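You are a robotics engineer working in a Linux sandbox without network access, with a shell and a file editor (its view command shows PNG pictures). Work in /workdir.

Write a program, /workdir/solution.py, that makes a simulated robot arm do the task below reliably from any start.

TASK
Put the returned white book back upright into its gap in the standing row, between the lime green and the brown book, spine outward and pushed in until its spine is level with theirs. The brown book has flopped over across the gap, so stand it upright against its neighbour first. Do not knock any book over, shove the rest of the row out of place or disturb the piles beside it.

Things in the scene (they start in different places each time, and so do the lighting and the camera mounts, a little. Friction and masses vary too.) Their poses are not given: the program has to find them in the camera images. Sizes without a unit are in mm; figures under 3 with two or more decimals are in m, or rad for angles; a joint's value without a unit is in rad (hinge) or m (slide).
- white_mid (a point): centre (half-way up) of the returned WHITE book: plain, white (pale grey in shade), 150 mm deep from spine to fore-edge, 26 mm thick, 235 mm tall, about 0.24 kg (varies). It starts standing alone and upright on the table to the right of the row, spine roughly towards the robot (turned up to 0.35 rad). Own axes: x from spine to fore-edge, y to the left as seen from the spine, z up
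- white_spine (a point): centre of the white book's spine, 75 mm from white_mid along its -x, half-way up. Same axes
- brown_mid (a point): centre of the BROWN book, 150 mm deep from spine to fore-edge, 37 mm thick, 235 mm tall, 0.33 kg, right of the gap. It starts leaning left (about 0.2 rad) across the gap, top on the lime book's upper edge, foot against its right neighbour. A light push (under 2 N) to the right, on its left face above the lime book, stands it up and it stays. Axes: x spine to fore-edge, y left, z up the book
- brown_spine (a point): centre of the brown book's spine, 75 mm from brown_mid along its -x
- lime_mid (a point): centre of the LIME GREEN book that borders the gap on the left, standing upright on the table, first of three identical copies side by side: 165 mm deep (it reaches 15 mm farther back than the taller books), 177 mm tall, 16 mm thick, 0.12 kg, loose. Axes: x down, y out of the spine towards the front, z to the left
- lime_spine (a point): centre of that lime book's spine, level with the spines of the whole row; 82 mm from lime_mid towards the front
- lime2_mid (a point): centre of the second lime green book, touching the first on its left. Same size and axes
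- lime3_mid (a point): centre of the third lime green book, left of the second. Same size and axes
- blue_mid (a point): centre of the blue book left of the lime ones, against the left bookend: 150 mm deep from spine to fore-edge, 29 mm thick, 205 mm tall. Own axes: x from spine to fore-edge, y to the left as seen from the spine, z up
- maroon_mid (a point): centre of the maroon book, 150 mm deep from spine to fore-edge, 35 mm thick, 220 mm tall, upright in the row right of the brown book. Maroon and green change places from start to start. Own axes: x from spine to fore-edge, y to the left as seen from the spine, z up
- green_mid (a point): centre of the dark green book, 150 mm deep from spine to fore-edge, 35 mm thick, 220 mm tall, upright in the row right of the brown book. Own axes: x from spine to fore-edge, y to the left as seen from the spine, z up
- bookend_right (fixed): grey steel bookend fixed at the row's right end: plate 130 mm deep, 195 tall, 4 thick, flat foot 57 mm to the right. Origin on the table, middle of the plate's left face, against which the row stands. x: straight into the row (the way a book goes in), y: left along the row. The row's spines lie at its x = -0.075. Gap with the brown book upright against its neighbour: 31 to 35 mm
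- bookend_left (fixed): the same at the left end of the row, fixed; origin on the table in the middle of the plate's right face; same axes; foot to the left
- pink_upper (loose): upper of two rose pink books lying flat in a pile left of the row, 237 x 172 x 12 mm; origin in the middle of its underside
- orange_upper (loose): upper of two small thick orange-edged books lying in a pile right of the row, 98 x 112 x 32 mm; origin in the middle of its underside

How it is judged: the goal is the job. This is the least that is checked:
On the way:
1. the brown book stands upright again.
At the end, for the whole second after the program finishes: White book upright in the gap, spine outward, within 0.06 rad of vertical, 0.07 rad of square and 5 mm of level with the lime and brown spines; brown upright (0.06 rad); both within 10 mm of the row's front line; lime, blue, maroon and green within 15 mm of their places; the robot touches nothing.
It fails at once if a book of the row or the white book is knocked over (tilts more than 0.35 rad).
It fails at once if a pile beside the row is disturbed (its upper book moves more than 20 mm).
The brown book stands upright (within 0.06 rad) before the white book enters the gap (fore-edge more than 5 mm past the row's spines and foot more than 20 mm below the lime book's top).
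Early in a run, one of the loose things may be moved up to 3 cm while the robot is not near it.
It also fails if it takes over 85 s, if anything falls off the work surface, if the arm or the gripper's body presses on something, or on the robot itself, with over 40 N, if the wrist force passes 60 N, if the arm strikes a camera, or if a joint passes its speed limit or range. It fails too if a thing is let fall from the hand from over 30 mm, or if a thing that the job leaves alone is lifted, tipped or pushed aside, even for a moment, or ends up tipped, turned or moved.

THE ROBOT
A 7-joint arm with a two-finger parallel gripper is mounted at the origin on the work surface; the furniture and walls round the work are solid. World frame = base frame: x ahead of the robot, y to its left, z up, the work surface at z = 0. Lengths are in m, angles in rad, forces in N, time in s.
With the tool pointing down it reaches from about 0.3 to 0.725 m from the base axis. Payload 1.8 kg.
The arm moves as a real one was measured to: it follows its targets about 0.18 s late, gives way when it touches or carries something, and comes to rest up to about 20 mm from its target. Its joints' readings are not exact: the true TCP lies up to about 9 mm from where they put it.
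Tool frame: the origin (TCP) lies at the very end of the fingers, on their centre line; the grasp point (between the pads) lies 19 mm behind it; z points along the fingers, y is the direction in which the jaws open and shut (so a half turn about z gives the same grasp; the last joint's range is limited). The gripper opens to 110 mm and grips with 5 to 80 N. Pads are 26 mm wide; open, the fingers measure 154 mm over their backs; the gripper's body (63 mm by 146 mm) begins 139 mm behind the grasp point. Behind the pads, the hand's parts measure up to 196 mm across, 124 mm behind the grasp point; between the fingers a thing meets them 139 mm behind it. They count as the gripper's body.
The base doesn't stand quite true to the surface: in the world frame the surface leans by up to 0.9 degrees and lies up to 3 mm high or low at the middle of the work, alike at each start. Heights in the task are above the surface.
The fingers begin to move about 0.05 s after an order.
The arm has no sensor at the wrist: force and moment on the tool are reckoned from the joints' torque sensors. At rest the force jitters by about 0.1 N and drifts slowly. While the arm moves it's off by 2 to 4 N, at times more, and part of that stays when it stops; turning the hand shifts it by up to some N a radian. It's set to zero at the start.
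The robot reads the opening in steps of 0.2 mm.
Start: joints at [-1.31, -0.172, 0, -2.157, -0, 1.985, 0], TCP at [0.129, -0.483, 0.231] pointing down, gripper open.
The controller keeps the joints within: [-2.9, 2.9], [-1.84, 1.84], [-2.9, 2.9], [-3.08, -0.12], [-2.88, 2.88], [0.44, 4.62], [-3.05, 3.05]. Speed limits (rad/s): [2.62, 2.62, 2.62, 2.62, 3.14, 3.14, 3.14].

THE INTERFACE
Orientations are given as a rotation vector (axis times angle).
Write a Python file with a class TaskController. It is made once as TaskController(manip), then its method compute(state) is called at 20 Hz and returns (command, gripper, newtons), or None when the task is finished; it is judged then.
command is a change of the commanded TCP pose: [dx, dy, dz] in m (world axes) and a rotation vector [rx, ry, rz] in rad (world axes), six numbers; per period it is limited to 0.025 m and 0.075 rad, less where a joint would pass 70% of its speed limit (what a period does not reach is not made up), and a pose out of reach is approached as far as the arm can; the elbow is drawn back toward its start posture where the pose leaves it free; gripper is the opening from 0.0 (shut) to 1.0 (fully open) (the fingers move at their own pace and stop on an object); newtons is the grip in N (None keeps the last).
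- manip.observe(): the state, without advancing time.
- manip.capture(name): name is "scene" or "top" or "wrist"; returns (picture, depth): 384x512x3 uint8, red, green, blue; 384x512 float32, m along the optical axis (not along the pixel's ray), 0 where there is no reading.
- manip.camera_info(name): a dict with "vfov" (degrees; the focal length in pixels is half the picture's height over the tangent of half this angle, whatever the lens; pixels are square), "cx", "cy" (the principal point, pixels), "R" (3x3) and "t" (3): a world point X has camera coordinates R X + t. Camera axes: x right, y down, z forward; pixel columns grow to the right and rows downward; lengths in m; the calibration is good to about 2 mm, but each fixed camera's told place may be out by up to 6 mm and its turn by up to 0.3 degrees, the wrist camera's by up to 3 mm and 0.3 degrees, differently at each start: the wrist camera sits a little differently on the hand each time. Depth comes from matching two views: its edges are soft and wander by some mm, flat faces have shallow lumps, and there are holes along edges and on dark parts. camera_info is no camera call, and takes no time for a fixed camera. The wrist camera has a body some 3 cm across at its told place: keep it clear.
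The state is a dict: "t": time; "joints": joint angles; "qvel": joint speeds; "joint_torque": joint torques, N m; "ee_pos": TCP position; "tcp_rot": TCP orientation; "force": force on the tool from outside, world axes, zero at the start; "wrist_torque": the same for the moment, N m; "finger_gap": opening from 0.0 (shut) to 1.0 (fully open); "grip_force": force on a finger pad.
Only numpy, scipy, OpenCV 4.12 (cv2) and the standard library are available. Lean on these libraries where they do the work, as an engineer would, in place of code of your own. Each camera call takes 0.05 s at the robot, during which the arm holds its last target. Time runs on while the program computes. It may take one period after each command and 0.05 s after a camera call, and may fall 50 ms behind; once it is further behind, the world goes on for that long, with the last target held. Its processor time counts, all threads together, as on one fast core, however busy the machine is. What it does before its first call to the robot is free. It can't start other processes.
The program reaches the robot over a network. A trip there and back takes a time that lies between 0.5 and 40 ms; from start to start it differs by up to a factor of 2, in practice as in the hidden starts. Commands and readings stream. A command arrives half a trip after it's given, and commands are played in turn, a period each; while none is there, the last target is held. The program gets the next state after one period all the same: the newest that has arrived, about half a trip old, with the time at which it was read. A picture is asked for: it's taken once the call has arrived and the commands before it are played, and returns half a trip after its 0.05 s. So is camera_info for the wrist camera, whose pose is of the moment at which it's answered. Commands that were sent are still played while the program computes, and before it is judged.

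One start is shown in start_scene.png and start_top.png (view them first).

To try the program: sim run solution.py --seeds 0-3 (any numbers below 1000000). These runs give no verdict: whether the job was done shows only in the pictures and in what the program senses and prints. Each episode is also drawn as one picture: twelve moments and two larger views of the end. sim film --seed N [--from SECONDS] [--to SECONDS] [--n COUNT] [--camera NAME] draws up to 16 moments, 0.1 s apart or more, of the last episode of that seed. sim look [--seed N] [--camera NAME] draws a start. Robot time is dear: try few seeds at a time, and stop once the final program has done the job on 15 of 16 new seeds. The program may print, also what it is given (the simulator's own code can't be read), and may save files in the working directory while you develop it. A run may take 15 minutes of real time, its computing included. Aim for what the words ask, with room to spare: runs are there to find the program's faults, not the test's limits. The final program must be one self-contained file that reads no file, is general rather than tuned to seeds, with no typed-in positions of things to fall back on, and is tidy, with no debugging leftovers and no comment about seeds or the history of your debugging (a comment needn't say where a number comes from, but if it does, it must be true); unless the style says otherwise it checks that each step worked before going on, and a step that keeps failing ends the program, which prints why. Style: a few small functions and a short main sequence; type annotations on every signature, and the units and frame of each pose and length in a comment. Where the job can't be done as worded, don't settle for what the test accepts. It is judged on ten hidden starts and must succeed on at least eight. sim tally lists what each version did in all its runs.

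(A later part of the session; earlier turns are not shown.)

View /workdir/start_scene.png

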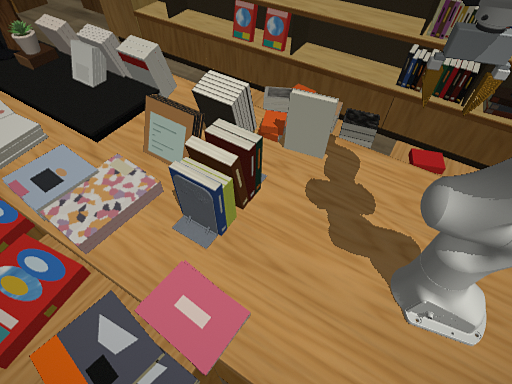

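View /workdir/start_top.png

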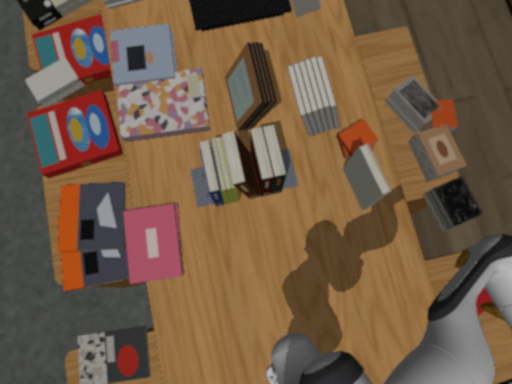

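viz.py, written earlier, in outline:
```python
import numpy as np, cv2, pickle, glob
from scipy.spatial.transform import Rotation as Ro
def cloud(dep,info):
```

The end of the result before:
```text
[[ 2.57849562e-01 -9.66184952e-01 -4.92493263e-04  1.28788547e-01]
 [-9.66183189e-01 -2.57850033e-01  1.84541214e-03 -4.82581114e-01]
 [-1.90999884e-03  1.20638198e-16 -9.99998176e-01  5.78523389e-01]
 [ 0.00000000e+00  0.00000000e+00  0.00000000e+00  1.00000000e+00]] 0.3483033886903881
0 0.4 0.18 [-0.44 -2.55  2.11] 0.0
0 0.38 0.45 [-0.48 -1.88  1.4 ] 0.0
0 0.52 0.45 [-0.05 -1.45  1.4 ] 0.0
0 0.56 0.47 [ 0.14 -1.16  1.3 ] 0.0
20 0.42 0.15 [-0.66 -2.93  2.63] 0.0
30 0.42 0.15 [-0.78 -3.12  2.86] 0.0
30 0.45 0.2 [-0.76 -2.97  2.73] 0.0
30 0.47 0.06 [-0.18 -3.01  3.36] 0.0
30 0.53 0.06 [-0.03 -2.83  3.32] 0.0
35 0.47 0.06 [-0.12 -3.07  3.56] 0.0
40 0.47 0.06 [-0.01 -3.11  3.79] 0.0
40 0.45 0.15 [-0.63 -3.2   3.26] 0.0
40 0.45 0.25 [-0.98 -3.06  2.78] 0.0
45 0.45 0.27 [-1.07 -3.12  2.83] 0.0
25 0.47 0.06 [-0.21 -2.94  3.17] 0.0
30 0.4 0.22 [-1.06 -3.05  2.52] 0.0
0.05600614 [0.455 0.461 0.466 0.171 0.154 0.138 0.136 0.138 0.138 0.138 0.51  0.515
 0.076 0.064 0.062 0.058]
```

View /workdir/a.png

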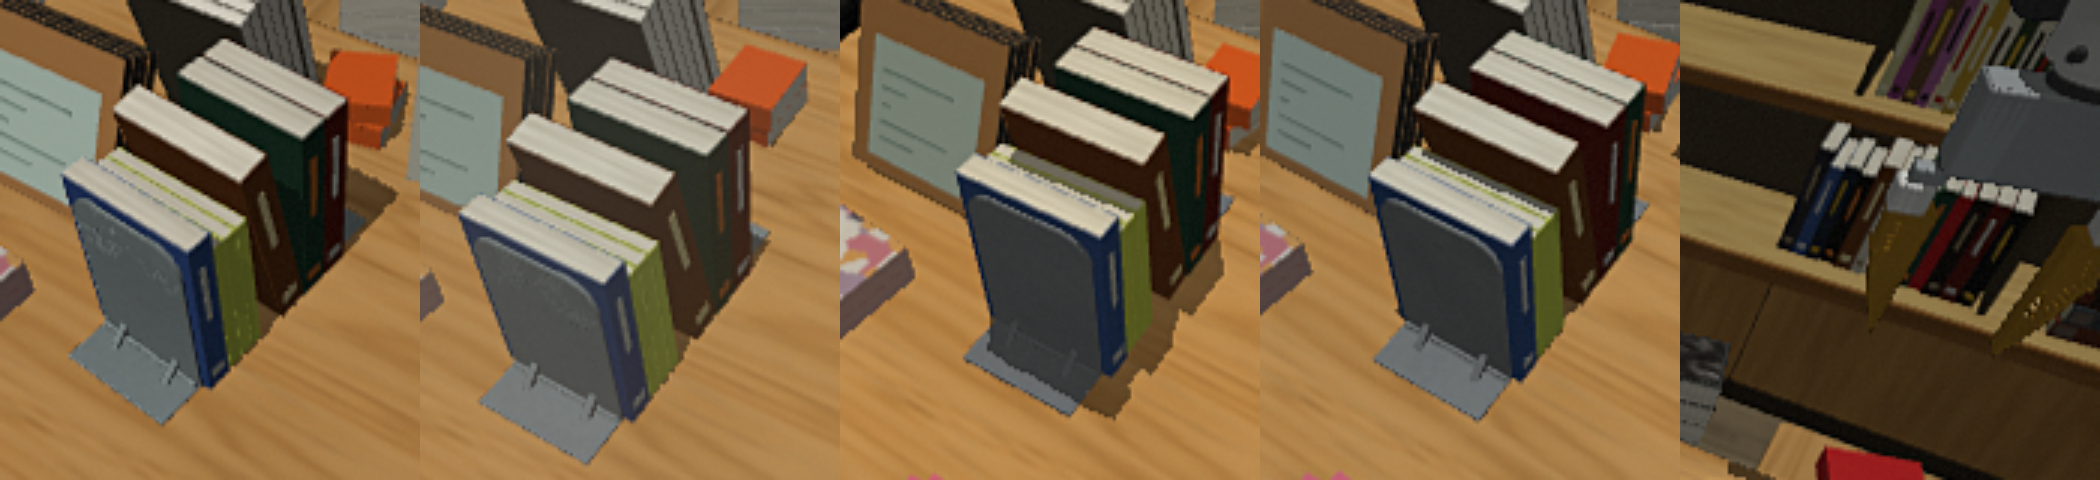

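```bash
cd /workdir; cat > exp.py <<'E'
import numpy as np, pickle
from scipy.spatial.transform import Rotation as Ro
def hand(yaw,tilt=0): return Ro.from_euler('ZYX',[yaw,-tilt,np.pi])
class TaskController:
    def __init__(s,m):
        s.m=m;s.g=None;s.log=[];s.pics=[];s.grip=1.0
    def compute(s,st):
        s.st=st
        if s.g is None:
            s.p=np.array(st['ee_pos']);s.R=Ro.from_rotvec(st['tcp_rot']);s.b=np.zeros(6);s.g=s.main()
        c=next(s.g,None)
        s.log.append((st,s.p.copy(),s.R.as_rotvec(),s.b.copy(),s.err()))
        if c is None:
            pickle.dump((s.log,s.pics),open('data/exp.pkl','wb'));return None
        return c,s.grip,20
    def err(s): return np.r_[s.p-s.st['ee_pos'],(s.R*Ro.from_rotvec(s.st['tcp_rot']).inv()).as_rotvec()]
    def move(s,p,R,T,hold=16,integ=30):
        d=np.r_[np.array(p)-s.p,(R*s.R.inv()).as_rotvec()];n=int(T*20)
        u=np.linspace(0,1,n+1);u=u*u*(3-2*u)
        for k in np.diff(u):
            s.p=s.p+d[:3]*k;s.R=Ro.from_rotvec(d[3:]*k)*s.R;yield d*k
        for i in range(hold): yield np.zeros(6)
        for i in range(integ):
            c=s.err()*.12;s.b+=c;yield c
    def snap(s):
        s.pics.append((s.m.capture('wrist'),s.m.camera_info('wrist'),s.st))
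    def main(s):
        yield from s.move([.16,-.47,.36],s.R,1,0,0)
        yield from s.move([.44,.03,.36],hand(0,.2),2.5);s.snap()
        yield from s.move([.43,.04,.19],hand(0,.45),1.5);s.snap()
        yield from s.move([.48,.04,.12],hand(0,.45),1.2);s.snap()
        s.grip=0
        yield from s.move([.48,.04,.06],hand(0,.45),1.2);s.snap()
        yield from s.move([.51,.04,.06],hand(0,.45),2);s.snap()
        yield from s.move([.46,.04,.29],hand(0,.2),1.5,0,0)
        yield from s.move([.56,.04,.28],hand(0,0),1.2);s.snap()
        s.grip=1
        yield from s.move([.56,.035,.28],hand(0,0),.5);s.snap()
        yield from s.move([.50,.035,.28],hand(0,.23),1);s.snap()
        yield from s.move([.51,.02,.44],hand(0,0),1.2);s.snap()
        yield from s.move([.51,.02,.28],hand(0,0),3)
        yield from s.move([.39,-.29,.29],hand(-.2,0),2.2);s.snap()
        yield from s.move([.36,-.24,.29],hand(-.2,0.2),1);s.snap()
E
sim run exp.py --seeds 0; cat > v2.py <<'E'
from viz import *
np.set_printoptions(suppress=True,linewidth=200,precision=1)
log,pics=pickle.load(open('data/exp.pkl','rb'))
for st,p,r,b,e in log[::6]: print('%.1f'%st['t'],(p*1e3).round(),e*1e3,(b*1e3).round(),st['force'])
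A=[];B=[]
for (im,dep),info,st in pics:
    P=cloud(dep,info);hm=cv2.applyColorMap(np.clip(P[...,2]/0.26*255,0,255).astype(np.uint8),cv2.COLORMAP_JET);hm[dep==0]=0
    A.append(im[...,::-1]);B.append(hm)
for n,X in(('a',A),('b',B)):
    X=X+[X[0]*0]*(-len(X)%4)
    cv2.imwrite(n+'.png',np.vstack([np.hstack(X[i:i+4]) for i in range(0,len(X),4)]))
E
python3 v2.py
```

View /workdir/a.png

View /workdir/b.png

```text
seed 0: ran (50.85 s, 0.08 s of it while the program computed)
  peaks (forces smoothed over 0.04 s; joint_speed as a share of its limit): {'wrist_N': 1.29, 'joint_speed': 0.37}
seed 0 drawn, picture: /workdir/pics/film_5_0.png
1 run
0.0 [ 129. -482.  231.] [ 0.2  0.1  0.9 -0.   0.   0. ] [0. 0. 0. 0. 0. 0.] [0. 0. 0.]
0.3 [ 137. -479.  267.] [ 8.7  3.7 36.2  0.7  0.2 -0.1] [0. 0. 0. 0. 0. 0.] [-0.4 -1.3 -1.2]
0.6 [ 151. -473.  323.] [ 15.3   7.   59.4  -0.2  -1.8 -13.3] [0. 0. 0. 0. 0. 0.] [ 0.   0.4 -3. ]
0.9 [ 160. -470.  359.] [ 10.5   4.1  33.4   9.2  -2.5 -18.4] [0. 0. 0. 0. 0. 0.] [-0.3  1.6 -2.1]
1.2 [ 168. -456.  360.] [11.8 15.7  4.  12.  -6.1 16.3] [0. 0. 0. 0. 0. 0.] [-0.6  1.1  0. ]
1.5 [ 195. -408.  360.] [ 25.2  53.1   3.5  -5.2 -22.  111.9] [0. 0. 0. 0. 0. 0.] [-1.  -0.9 -1. ]
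1.8 [ 235. -336.  360.] [ 29.7  73.4   0.7 -20.8 -32.  176.2] [0. 0. 0. 0. 0. 0.] [-1.9 -0.  -1.8]
2.1 [ 283. -250.  360.] [ 33.6  79.4  -2.8 -25.8 -36.7 205.5] [0. 0. 0. 0. 0. 0.] [-4.2  0.6 -1.9]
2.4 [ 333. -161.  360.] [ 35.7  76.2  -2.4 -27.3 -41.8 212.3] [0. 0. 0. 0. 0. 0.] [-5.8 -0.7 -1.3]
2.7 [380. -78. 360.] [ 36.4  66.2  -1.3 -22.6 -44.2 197.5] [0. 0. 0. 0. 0. 0.] [-8.3 -1.7 -1.3]
3.0 [416. -13. 360.] [ 32.   52.5  -0.5  -8.1 -30.9 161.4] [0. 0. 0. 0. 0. 0.] [-8.5 -1.9 -2.5]
3.3 [437.  25. 360.] [ 25.4  31.3   2.6   6.9 -10.6 101.5] [0. 0. 0. 0. 0. 0.] [-9.6 -3.4 -2.7]
3.6 [440.  30. 360.] [10.5  2.   5.6 -2.2 -2.  26.4] [0. 0. 0. 0. 0. 0.] [-8.6 -2.7 -2.9]
3.9 [440.  30. 360.] [ 7.7 -1.2  5.5 -4.1 -3.5  0.8] [0. 0. 0. 0. 0. 0.] [-9.6 -4.6 -2.1]
4.2 [440.  30. 360.] [  8.1  -0.1   4.6  -4.   -3.1 -12.5] [0. 0. 0. 0. 0. 0.] [-9.9 -3.3 -2.4]
4.5 [440.  30. 360.] [  7.7  -0.4   4.4  -3.9  -3.1 -13.2] [ 5. -0.  3. -2. -2. -8.] [-9.4 -4.4 -2.4]
4.8 [440.  30. 360.] [ 3.5 -0.1  2.1 -1.3 -0.6 -5.2] [  9.  -0.   5.  -4.  -3. -14.] [-10.9  -4.2  -3.1]
5.1 [440.  30. 360.] [-0.3 -0.1  0.2 -1.  -1.1 -0.5] [  9.  -0.   6.  -5.  -4. -16.] [-9.9 -4.6 -2.2]
5.4 [440.  30. 360.] [-1.  -0.1 -0.2 -1.  -1.8  0.4] [  9.  -1.   6.  -6.  -5. -16.] [-10.3  -4.8  -1.7]
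5.7 [440.  30. 360.] [-0.6 -0.2 -1.  -0.6 -0.9  0.1] [  8.  -1.   5.  -6.  -6. -16.] [-10.3  -5.5  -2.6]
6.1 [439.  31. 347.] [ -1.5   0.5 -13.9  -0.9 -18.5  -0.3] [  8.  -1.   5.  -6.  -6. -16.] [-9.4 -3.9 -2.8]
6.4 [437.  33. 308.] [-11.8   0.8 -40.1  -3.5 -54.7  -0.5] [  8.  -1.   5.  -6.  -6. -16.] [-8.6 -4.3 -1.4]
6.7 [434.  36. 258.] [-18.6   0.9 -44.3  -3.3 -79.7  -0. ] [  8.  -1.   5.  -6.  -6. -16.] [-9.5 -3.4 -2.4]
7.0 [431.  39. 213.] [-16.3   1.9 -37.9  -0.3 -72.1   1.9] [  8.  -1.   5.  -6.  -6. -16.] [-9.5 -4.  -3.5]
7.3 [430.  40. 191.] [-11.8   2.7 -16.8  -1.1 -44.6   3.7] [  8.  -1.   5.  -6.  -6. -16.] [-8.9 -2.9 -2.5]
7.6 [430.  40. 190.] [ -7.7   3.3   2.3  -1.4 -22.4   4.5] [  8.  -1.   5.  -6.  -6. -16.] [-8.5 -3.3 -3.7]
7.9 [430.  40. 190.] [ -8.3   3.4   0.3  -1.4 -16.5   4.6] [  8.  -1.   5.  -6.  -6. -16.] [-7.8 -3.9 -3.4]
8.2 [430.  40. 190.] [ -8.4   3.4  -0.   -1.4 -15.6   4.6] [  7.  -0.   5.  -6.  -8. -15.] [-8.1 -4.  -3.7]
8.5 [430.  40. 190.] [ -7.3   2.6   0.1  -1.2 -14.6   3.5] [  1.   2.   5.  -7. -19. -12.] [-7.8 -4.7 -3.8]
8.8 [430.  40. 190.] [-1.7  0.3  0.2  1.  -6.4  0.4] [ -2.   3.   5.  -7. -26. -11.] [-8.1 -4.5 -4.7]
9.1 [430.  40. 190.] [ 1.5  0.4 -0.6  2.3  2.4 -0.1] [ -1.   3.   5.  -6. -27. -11.] [-10.2  -6.   -4.1]
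9.4 [430.  40. 190.] [ 1.5  0.5 -0.8  2.4  4.5 -0. ] [ -0.   3.   4.  -4. -24. -11.] [-8.5 -4.7 -3.8]
9.7 [430.  40. 190.] [ 1.7  0.5 -1.2  2.3  4.7  0. ] [  1.   4.   4.  -3. -21. -11.] [-9.2 -5.2 -4.1]
10.1 [440.  40. 176.] [ 10.6   0.5 -15.8   2.    9.4   0. ] [  1.   4.   4.  -3. -21. -11.] [-9.7 -3.4 -3.8]
10.3 [458.  40. 151.] [ 19.1  -0.6 -30.7  -1.3  25.9  -1.3] [  1.   4.   4.  -3. -21. -11.] [-9.8 -5.2 -3.3]
10.7 [474.  40. 128.] [ 21.2  -3.  -24.7  -5.3  25.9  -2.6] [  1.   4.   4.  -3. -21. -11.] [-8.5 -4.3 -3.7]
10.9 [480.  40. 120.] [14.3 -1.6 -8.3 -2.2 18.7 -0.5] [  1.   4.   4.  -3. -21. -11.] [-7.7 -4.1 -5. ]
11.2 [480.  40. 120.] [ 8.6 -2.5 -0.6 -3.5 11.2 -0.5] [  1.   4.   4.  -3. -21. -11.] [-9.9 -4.8 -4.9]
11.6 [480.  40. 120.] [ 7.8 -2.8 -1.3 -3.4 12.5 -0.7] [  1.   4.   4.  -3. -21. -11.] [-9.5 -3.9 -4.9]
11.8 [480.  40. 120.] [ 7.8 -2.8 -1.3 -3.2 12.6 -0.7] [  4.   3.   3.  -4. -17. -11.] [-9.5 -4.2 -4.9]
12.2 [480.  40. 120.] [ 4.5 -1.6 -3.  -1.  15.1 -0.8] [  8.   1.   2.  -5.  -7. -12.] [-7.9 -4.5 -4.3]
12.4 [480.  40. 120.] [-0.8 -0.4 -1.7  0.  10.4 -0.5] [  9.   0.   0.  -6.   3. -12.] [-8.9 -4.  -4.5]
12.8 [480.  40. 120.] [-2.7 -1.   0.5 -0.5  5.  -0.9] [  7.  -0.  -0.  -6.   8. -13.] [-8.8 -3.5 -3.4]
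13.1 [480.  40. 120.] [-2.4 -1.   1.  -0.1  3.4 -0.9] [  6.  -1.   0.  -6.  11. -13.] [-7.5 -4.3 -3.5]
13.4 [480.  40. 117.] [-1.1 -0.5 -0.6  0.6 -1.6 -0.2] [  5.  -1.   1.  -6.  12. -14.] [-10.6  -4.1  -3.7]
13.7 [480.  40. 101.] [ -0.6  -0.4 -15.8   2.1  -3.9   0.1] [  5.  -1.   1.  -6.  12. -14.] [-8.  -3.8 -4.2]
14.0 [480.  40.  79.] [ -0.3   1.4 -23.7   4.5 -14.6   2.2] [  5.  -1.   1.  -6.  12. -14.] [-8.9 -3.9 -4.2]
14.3 [480.  40.  63.] [ -1.9   3.6 -16.8   7.5 -17.5   4.4] [  5.  -1.   1.  -6.  12. -14.] [-8.7 -4.8 -4.6]
14.6 [480.  40.  60.] [ -1.5   3.8  -3.    8.3 -21.4   5.2] [  5.  -1.   1.  -6.  12. -14.] [-8.9 -4.9 -4.6]
14.9 [480.  40.  60.] [ -1.2   3.2  -0.6   7.8 -22.6   5.1] [  5.  -1.   1.  -6.  12. -14.] [-8.2 -4.6 -4.1]
15.2 [480.  40.  60.] [ -1.2   2.9  -0.6   7.8 -22.4   4.8] [  5.  -1.   1.  -6.  12. -14.] [-9.3 -4.8 -3. ]
15.5 [480.  40.  60.] [ -1.7   2.4  -1.1   7.6 -20.3   4.3] [  4.   0.   0.  -1.  -2. -11.] [-9.1 -5.7 -4.6]
15.8 [480.  40.  60.] [-2.9  1.4 -2.3  4.  -4.7  2.1] [ 2.  2. -1.  3. -9. -9.] [-9.6 -4.2 -4.6]
16.1 [480.  40.  60.] [-0.1  0.7 -0.1  1.1  0.4  0.6] [  1.   2.  -2.   4. -10.  -8.] [-9.4 -3.6 -4.1]
16.4 [480.  40.  60.] [0.5 0.6 0.3 0.7 0.8 0.4] [  1.   3.  -2.   5. -10.  -7.] [-9.4 -4.  -3.3]
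16.7 [480.  40.  60.] [0.5 0.6 0.3 0.7 0.8 0.4] [ 2.  3. -1.  5. -9. -7.] [-9.3 -4.  -3.5]
17.1 [481.  40.  60.] [1.8 0.6 0.3 0.7 0.8 0.4] [ 2.  3. -1.  5. -9. -7.] [-9.3 -4.2 -3.2]
17.4 [486.  40.  60.] [6.  0.6 0.4 0.7 0.7 0.3] [ 2.  3. -1.  5. -9. -7.] [-9.  -4.8 -3.5]
17.7 [492.  40.  60.] [11.9  0.5  1.   1.7  0.8 -0.2] [ 2.  3. -1.  5. -9. -7.] [-10.3  -4.4  -4.8]
18.0 [498.  40.  60.] [13.   1.   0.6  2.8  2.7  0.1] [ 2.  3. -1.  5. -9. -7.] [-7.9 -4.4 -3.2]
18.3 [504.  40.  60.] [12.   0.9  0.6  2.8  4.2 -0. ] [ 2.  3. -1.  5. -9. -7.] [-8.9 -5.8 -4.5]
18.6 [509.  40.  60.] [10.   0.8  0.6  2.5  5.6 -0.2] [ 2.  3. -1.  5. -9. -7.] [-9.5 -4.6 -5. ]
18.9 [510.  40.  60.] [ 7.   0.5  0.7  1.9  6.6 -0.3] [ 2.  3. -1.  5. -9. -7.] [-7.1 -5.9 -4.2]
19.2 [510.  40.  60.] [ 5.8  0.2  1.   1.2  6.5 -0.4] [ 2.  3. -1.  5. -9. -7.] [-8.1 -4.3 -4.4]
19.5 [510.  40.  60.] [ 5.9 -0.3  1.   1.   6.5 -0.7] [ 2.  3. -1.  5. -9. -7.] [-8.4 -4.5 -4.6]
19.8 [510.  40.  60.] [ 5.9 -0.7  1.   0.9  6.6 -1. ] [ 4.  3. -1.  6. -7. -7.] [-8.1 -3.9 -3.6]
20.1 [510.  40.  60.] [ 2.6 -1.5 -0.5 -1.  10.  -1.1] [ 7.  2. -1.  6. -1. -8.] [-9.2 -4.  -3.6]
20.4 [510.  40.  60.] [-1.9  0.8 -1.  -4.9 10.7  5.3] [ 7.  2. -2.  3.  8. -6.] [-8.8 -4.9 -4.2]
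20.7 [510.  40.  60.] [-1.6  0.6  0.3 -3.8  2.5  3.4] [ 6.  3. -2. -0. 12. -3.] [-8.  -3.3 -4.7]
21.0 [510.  40.  60.] [-0.6 -0.3  0.9 -0.2 -1.2 -4.5] [ 5.  3. -1. -1. 12. -4.] [-9.3 -3.7 -3.8]
21.4 [509.  40.  66.] [-1.7 -0.2  7.5 -0.   5.4 -4.1] [ 5.  3. -1. -1. 11. -6.] [-9.4 -3.9 -2.5]
21.7 [499.  40. 110.] [ -9.   -2.2  48.7 -10.6  25.5  13.7] [ 5.  3. -1. -1. 11. -6.] [-9.8 -4.  -4.4]
22.0 [485.  40. 175.] [-17.7  -0.9  70.6   0.1  36.4  19.2] [ 5.  3. -1. -1. 11. -6.] [-8.4 -3.7 -4.4]
22.3 [471.  40. 240.] [-17.5   2.2  62.3  12.7  45.   24.4] [ 5.  3. -1. -1. 11. -6.] [-7.6 -4.1 -2.3]
22.6 [461.  40. 284.] [-12.    3.3  40.3  17.5  33.6  26.8] [ 5.  3. -1. -1. 11. -6.] [-10.1  -4.1  -2.6]
22.9 [464.  40. 290.] [-2.9  2.9  8.9 16.1 14.8 27.4] [ 5.  3. -1. -1. 11. -6.] [-8.6 -3.7 -1.3]
23.2 [492.  40. 287.] [23.2  2.3  0.9 13.6 57.7 26.9] [ 5.  3. -1. -1. 11. -6.] [-13.1  -2.8  -2.8]
23.5 [528.  40. 283.] [35.6  0.5 -1.   8.  77.8 26.5] [ 5.  3. -1. -1. 11. -6.] [-10.4  -3.9  -1.3]
23.8 [556.  40. 280.] [25.3 -1.2  2.5  1.3 54.7 26.8] [ 5.  3. -1. -1. 11. -6.] [-9.2 -3.5 -0.6]
24.1 [560.  40. 280.] [ 1.8 -2.5  7.7 -2.9  9.3 27.1] [ 5.  3. -1. -1. 11. -6.] [-8.3 -5.1 -0.8]
24.4 [560.  40. 280.] [-3.9 -3.4  7.5 -3.6 -0.2 26.3] [ 5.  3. -1. -1. 11. -6.] [-9.8 -5.   0.3]
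24.7 [560.  40. 280.] [-4.  -3.7  6.4 -3.6 -0.  25.8] [ 5.  3. -1. -1. 11. -6.] [-11.1  -2.8  -0.2]
25.0 [560.  40. 280.] [-3.8 -3.5  6.4 -3.5 -0.6 24.1] [ 2.  0.  3. -3. 11. 10.] [-10.   -3.8  -0.8]
25.3 [560.  40. 280.] [-3.3 -1.9  4.  -3.3 -3.1  9.5] [-0. -2.  7. -6.  9. 21.] [-10.1  -4.2  -0.3]
25.6 [560.  40. 280.] [-2.9 -0.9  1.8 -3.2 -3.2  0.5] [-2. -2.  9. -8.  7. 23.] [-9.4 -4.6 -0.2]
25.9 [560.  40. 280.] [-2.  -1.  -1.1 -3.1 -1.2 -1.4] [ -4.  -3.   9. -10.   5.  23.] [-10.5  -4.3  -0.4]
26.2 [560.  40. 280.] [-1.7 -1.  -2.2 -3.1  0.  -1.4] [ -5.  -4.   7. -13.   5.  22.] [-9.7 -4.6  0.3]
26.6 [560.  38. 280.] [-1.7 -3.3 -2.2 -3.1  0.  -0.9] [ -6.  -4.   7. -13.   5.  22.] [-10.5  -5.2  -0.3]
26.9 [560.  35. 280.] [-1.9 -2.9 -2.2 -3.   0.   0.6] [ -6.  -4.   7. -13.   5.  22.] [-10.8  -5.2  -1.1]
27.2 [560.  35. 280.] [-2.1 -0.8 -2.2 -3.   0.   1.1] [ -6.  -4.   7. -13.   5.  22.] [-9.2 -3.6 -1.5]
27.5 [560.  35. 280.] [-2.1 -0.8 -2.2 -3.   0.   1.1] [ -6.  -4.   7. -13.   5.  22.] [-9.  -3.6 -1.5]
27.8 [560.  35. 280.] [-2.1 -0.9 -2.2 -3.   0.   1. ] [ -6.  -4.   6. -14.   5.  22.] [-9.1 -3.7 -1.6]
28.1 [560.  35. 280.] [-1.8 -0.6 -1.8 -1.6 -0.7  0.4] [ -8.  -5.   5. -16.   5.  22.] [-9.2 -3.9 -0.9]
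28.4 [560.  35. 280.] [ 0.1 -0.  -0.1  0.1 -4.5 -0.1] [ -8.  -5.   4. -16.   3.  23.] [-9.3 -4.3  0.3]
28.7 [560.  35. 280.] [ 1.7  0.2 -0.   0.5 -5.3 -0.2] [ -8.  -5.   4. -16.  -1.  22.] [-8.2 -3.5 -0.9]
29.0 [560.  35. 280.] [ 2.1  0.2 -0.3  0.5 -4.9 -0.1] [ -6.  -5.   4. -16.  -4.  22.] [-9.3 -3.2 -0.4]
29.4 [556.  35. 280.] [ -1.6   0.2  -0.3   0.5 -18.9  -0.1] [ -5.  -5.   4. -15.  -6.  22.] [-9.3 -3.3 -0.2]
29.6 [534.  35. 280.] [-20.6   0.3   0.4   1.1 -83.5  -1.2] [ -5.  -5.   4. -15.  -6.  22.] [-8.2 -4.8 -2.1]
29.9 [509.  35. 280.] [-27.    0.9  -1.9   3.4 -94.9  -6.8] [ -5.  -5.   4. -15.  -6.  22.] [-9.1 -3.4 -0.6]
30.2 [500.  35. 280.] [ -7.5   2.3  -3.9   5.4 -42.7 -12.5] [ -5.  -5.   4. -15.  -6.  22.] [-10.6  -5.   -1.8]
30.6 [500.  35. 280.] [  6.4   3.4  -2.1   6.  -13.6 -13.8] [ -5.  -5.   4. -15.  -6.  22.] [-9.9 -5.  -2.1]
30.9 [500.  35. 280.] [  6.3   3.4  -1.1   5.9 -12.2 -13.9] [ -5.  -5.   4. -15.  -6.  22.] [-9.3 -4.  -0.8]
31.1 [500.  35. 280.] [  6.3   3.4  -1.1   5.9 -12.1 -13.9] [ -3.  -3.   3. -13. -11.  17.] [-9.5 -4.4 -0.6]
31.4 [500.  35. 280.] [  3.9   3.1  -1.6   5.3  -4.1 -14.2] [  1.  -1.   2.  -9. -16.   7.] [-9.7 -4.6 -2.3]
31.8 [500.  35. 280.] [  2.    2.3  -1.4   4.4   2.4 -13.8] [  2.   1.   1.  -6. -16.  -3.] [-10.2  -4.6  -1.9]
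32.0 [500.  35. 280.] [ 1.7  1.  -1.4  2.2  3.7 -5.1] [  4.   2.   0.  -3. -14. -10.] [-9.6 -4.2 -1.8]
32.4 [500.  35. 280.] [ 1.5  0.2 -0.3  0.9  2.5  0. ] [  5.   2.  -0.  -2. -11. -11.] [-10.6  -3.3  -1.8]
32.7 [500.  34. 287.] [ 1.4 -0.6  8.4  0.7 10.2  0.8] [  5.   2.  -0.  -2. -11. -11.] [-9.7 -5.1 -1.3]
33.0 [503.  30. 331.] [ 2.8 -4.8 44.6  1.  70.6  1. ] [  5.   2.  -0.  -2. -11. -11.] [-10.4  -3.3  -4.7]
33.3 [507.  25. 389.] [ 7.7 -8.2 54.4  4.2 95.   7.3] [  5.   2.  -0.  -2. -11. -11.] [-9.  -3.3 -3.4]
33.6 [510.  21. 433.] [ 7.5 -6.7 38.8  6.6 79.5 20.9] [  5.   2.  -0.  -2. -11. -11.] [-10.1  -3.   -1.6]
33.9 [510.  20. 440.] [ 0.8 -4.2  9.3  9.3 33.5 29. ] [  5.   2.  -0.  -2. -11. -11.] [-9.9 -4.7 -0.7]
34.2 [510.  20. 440.] [-5.  -4.2  6.2 10.1 21.7 29.7] [  5.   2.  -0.  -2. -11. -11.] [-10.4  -4.4  -1.4]
34.5 [510.  20. 440.] [-4.9 -4.2  5.9 10.2 20.7 29.8] [  5.   2.  -0.  -2. -11. -11.] [-9.6 -4.5  0.4]
34.8 [510.  20. 440.] [-4.2 -4.1  5.5 10.3 19.1 28. ] [ 2. -0.  3.  4.  1.  7.] [-9.6 -4.6 -0.3]
35.1 [510.  20. 440.] [-0.2 -0.3  1.6 10.6  7.1 10.8] [ 1. -2.  6. 12. 10. 20.] [-9.7 -3.3 -2.2]
35.4 [510.  20. 440.] [ 0.   3.2 -0.5 10.6  0.7  0.4] [ 1. -0.  6. 19. 12. 23.] [-9.6 -5.8 -1.2]
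35.7 [510.  20. 440.] [-0.7  1.4 -0.1  4.7 -1.6 -2.1] [ 1.  1.  5. 25. 11. 22.] [-10.3  -4.2  -0.2]
36.0 [510.  20. 440.] [-0.7  0.1 -0.   0.3 -1.8 -2.1] [ 1.  2.  5. 26. 10. 20.] [-10.6  -5.2   1.8]
36.4 [510.  20. 437.] [-0.7  0.1 -3.2 -0.7 -1.9 -1.6] [ 0.  2.  5. 26. 10. 20.] [-9.9 -4.5  0.8]
36.7 [510.  20. 426.] [ -0.8   0.1 -13.6  -0.7  -3.   -1.5] [ 0.  2.  5. 26. 10. 20.] [-10.9  -4.    1.1]
37.0 [510.  20. 409.] [  1.1   0.2 -21.   -0.2 -18.   -1.4] [ 0.  2.  5. 26. 10. 20.] [-10.2  -4.3  -0.9]
37.3 [510.  20. 387.] [ -2.8   0.1 -22.4  -0.  -23.6  -1.2] [ 0.  2.  5. 26. 10. 20.] [-10.9  -3.9   0. ]
37.6 [510.  20. 364.] [ -5.3   0.1 -22.8   0.  -26.9  -1. ] [ 0.  2.  5. 26. 10. 20.] [-9.6 -5.  -1.1]
37.9 [510.  20. 340.] [ -5.    0.1 -23.3  -0.1 -26.9  -1.1] [ 0.  2.  5. 26. 10. 20.] [-10.9  -4.8   0.6]
38.2 [510.  20. 318.] [ -4.6   0.2 -21.3  -0.2 -27.5  -1.4] [ 0.  2.  5. 26. 10. 20.] [-9.1 -4.8  0.8]
38.5 [510.  20. 299.] [ -4.1   0.3 -17.7  -0.2 -28.1  -1.6] [ 0.  2.  5. 26. 10. 20.] [-10.3  -3.2  -0.8]
38.8 [510.  20. 286.] [ -3.5   0.3 -12.7  -0.3 -28.4  -1.8] [ 0.  2.  5. 26. 10. 20.] [-9.7 -4.1 -1. ]
39.1 [510.  20. 280.] [ -2.9   0.4  -6.3  -0.2 -28.8  -1.9] [ 0.  2.  5. 26. 10. 20.] [-10.8  -0.9   0.6]
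39.4 [510.  20. 280.] [ -2.3   0.4  -1.8  -0.2 -29.1  -1.9] [ 0.  2.  5. 26. 10. 20.] [-9.5 -3.6  0. ]
39.7 [510.  20. 280.] [ -2.1   0.5  -2.4  -0.3 -27.9  -1.9] [ 0.  2.  5. 26. 10. 20.] [-9.9 -3.3  0.8]
40.0 [510.  20. 280.] [ -2.1   0.5  -2.4  -0.3 -27.9  -1.8] [ 0.  2.  5. 26.  7. 20.] [-9.5 -3.1  0.5]
40.3 [510.  20. 280.] [ -2.8   0.5  -1.7  -0.6 -20.9  -1.8] [ -1.   2.   4.  26. -12.  18.] [-10.4  -3.5   0.1]
40.6 [510.  20. 280.] [-1.   0.5 -0.3 -1.4 -5.4 -1.9] [ -3.   3.   3.  25. -20.  17.] [-8.9 -2.1 -1. ]
40.9 [510.  20. 280.] [ 1.3  0.6 -0.2 -1.9  1.8 -1.9] [ -2.   3.   3.  24. -20.  16.] [-11.3  -3.3   0.3]
41.2 [510.  20. 280.] [ 1.5  0.6 -0.  -1.9  2.5 -1.9] [ -1.   3.   3.  22. -19.  14.] [-10.7  -3.3  -0.2]
41.5 [510.  20. 280.] [ 1.3 -0.1 -0.  -1.8  2.5 -2.7] [ -1.   4.   3.  21. -17.  13.] [-10.8  -2.9  -0.7]
41.8 [502.  -1. 281.] [ -6.7 -20.3   0.7  -1.7   2.5 -15.1] [ -1.   4.   3.  21. -17.  13.] [-10.1  -3.6  -0.6]
42.1 [485. -45. 282.] [-18.9 -43.    2.4  -4.6   1.3 -20.4] [ -1.   4.   3.  21. -17.  13.] [-8.9 -3.9 -1. ]
42.4 [ 462. -103.  284.] [-25.3 -53.4   1.8 -16.3   6.7 -23.6] [ -1.   4.   3.  21. -17.  13.] [-9.  -3.8 -1.4]
42.7 [ 438. -167.  286.] [-27.6 -56.1   1.4 -20.9  15.2 -24.3] [ -1.   4.   3.  21. -17.  13.] [-8.7 -3.6 -0.6]
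43.0 [ 415. -225.  288.] [-26.1 -50.3   1.6 -19.1  22.6 -21. ] [ -1.   4.   3.  21. -17.  13.] [-10.1  -3.2  -0.3]
43.3 [ 398. -269.  289.] [-17.5 -40.    4.1 -20.8  25.2 -13.3] [ -1.   4.   3.  21. -17.  13.] [-8.7 -3.2  0.4]
43.6 [ 390. -290.  290.] [ -5.5 -24.5   3.4 -21.7  32.3  -1.3] [ -1.   4.   3.  21. -17.  13.] [-9.6 -3.3 -0.9]
43.9 [ 390. -290.  290.] [  1.7  -9.5   1.  -17.6  36.6   8.3] [ -1.   4.   3.  21. -17.  13.] [-8.8 -3.8 -1.1]
44.2 [ 390. -290.  290.] [  2.   -8.5   1.7 -12.6  31.2   7.4] [ -1.   4.   3.  21. -17.  13.] [-8.6 -2.8 -1.4]
44.5 [ 390. -290.  290.] [ 3.  -7.1  1.6 -6.7 27.4  6.4] [ -0.   3.   3.  20. -14.  14.] [-8.7 -2.6 -1.6]
44.8 [ 390. -290.  290.] [ 2.4 -4.5  1.  -0.2 23.8  4.7] [ 2. -1.  4. 18.  4. 18.] [-9.5 -3.  -0.3]
45.1 [ 390. -290.  290.] [-0.5 -0.8  0.7  1.9  8.7  1.3] [ 3. -3.  4. 19. 16. 20.] [-9.5 -3.5 -1.6]
45.4 [ 390. -290.  290.] [-1.1  1.6  0.7  2.1 -3.4 -0.3] [ 2. -2.  5. 20. 16. 20.] [-10.1  -3.1   0.2]
45.7 [ 390. -290.  290.] [-0.1  2.5  0.1  4.2 -6.7 -0.8] [ 1. -1.  5. 23. 12. 20.] [-9.2 -2.6 -0.3]
46.0 [ 390. -290.  290.] [-0.3  2.8 -0.1  3.8 -7.7 -0.7] [ 1.  1.  5. 26.  8. 19.] [-9.6 -1.8 -1.4]
46.4 [ 382. -276.  290.] [ -9.5  15.1  -0.3 -11.7 -57.7  -0.1] [ 1.  1.  5. 26.  8. 19.] [-9.5 -4.1 -0.6]
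46.7 [ 368. -254.  290.] [ -17.3   24.4   -2.   -33.  -105.4   -1.4] [ 1.  1.  5. 26.  8. 19.] [-8.9 -4.2 -1.8]
47.0 [ 360. -240.  290.] [-11.   15.3  -5.2 -29.7 -76.1  -3.5] [ 1.  1.  5. 26.  8. 19.] [-8.9 -1.7 -1.9]
47.3 [ 360. -240.  290.] [  0.2   1.   -5.  -19.  -30.3  -4.5] [ 1.  1.  5. 26.  8. 19.] [-9.7 -2.2 -1. ]
47.6 [ 360. -240.  290.] [  0.9   0.   -3.3 -17.5 -26.   -4.4] [ 1.  1.  5. 26.  8. 19.] [-8.4 -3.4 -2.4]
47.9 [ 360. -240.  290.] [  0.9   0.   -3.4 -17.4 -25.6  -4.3] [ 2.  1.  5. 24.  5. 19.] [-8.5 -3.3 -2.2]
48.2 [ 360. -240.  290.] [ -0.7   1.   -2.4 -13.8 -20.4  -3.3] [  2.   1.   3.  12. -12.  16.] [-9.3 -3.6 -1.3]
48.5 [ 360. -240.  290.] [-1.6  1.2  1.  -5.6 -8.3 -1.1] [  1.   2.   2.   6. -22.  14.] [-7.6 -3.4 -1.3]
48.8 [ 360. -240.  290.] [ 0.3 -0.4  0.4  0.1  0.8  0. ] [  0.   2.   3.   4. -24.  14.] [-7.5 -2.3 -2.6]
49.1 [ 360. -240.  290.] [ 0.9 -0.8 -0.4  1.7  3.2  0.2] [  1.   2.   3.   5. -22.  14.] [-8.4 -1.9 -1.8]
49.4 [ 360. -240.  290.] [ 0.9 -0.7 -0.4  1.9  3.3  0.2] [  1.   1.   3.   6. -20.  14.] [-8.4 -1.7 -1.7]
```

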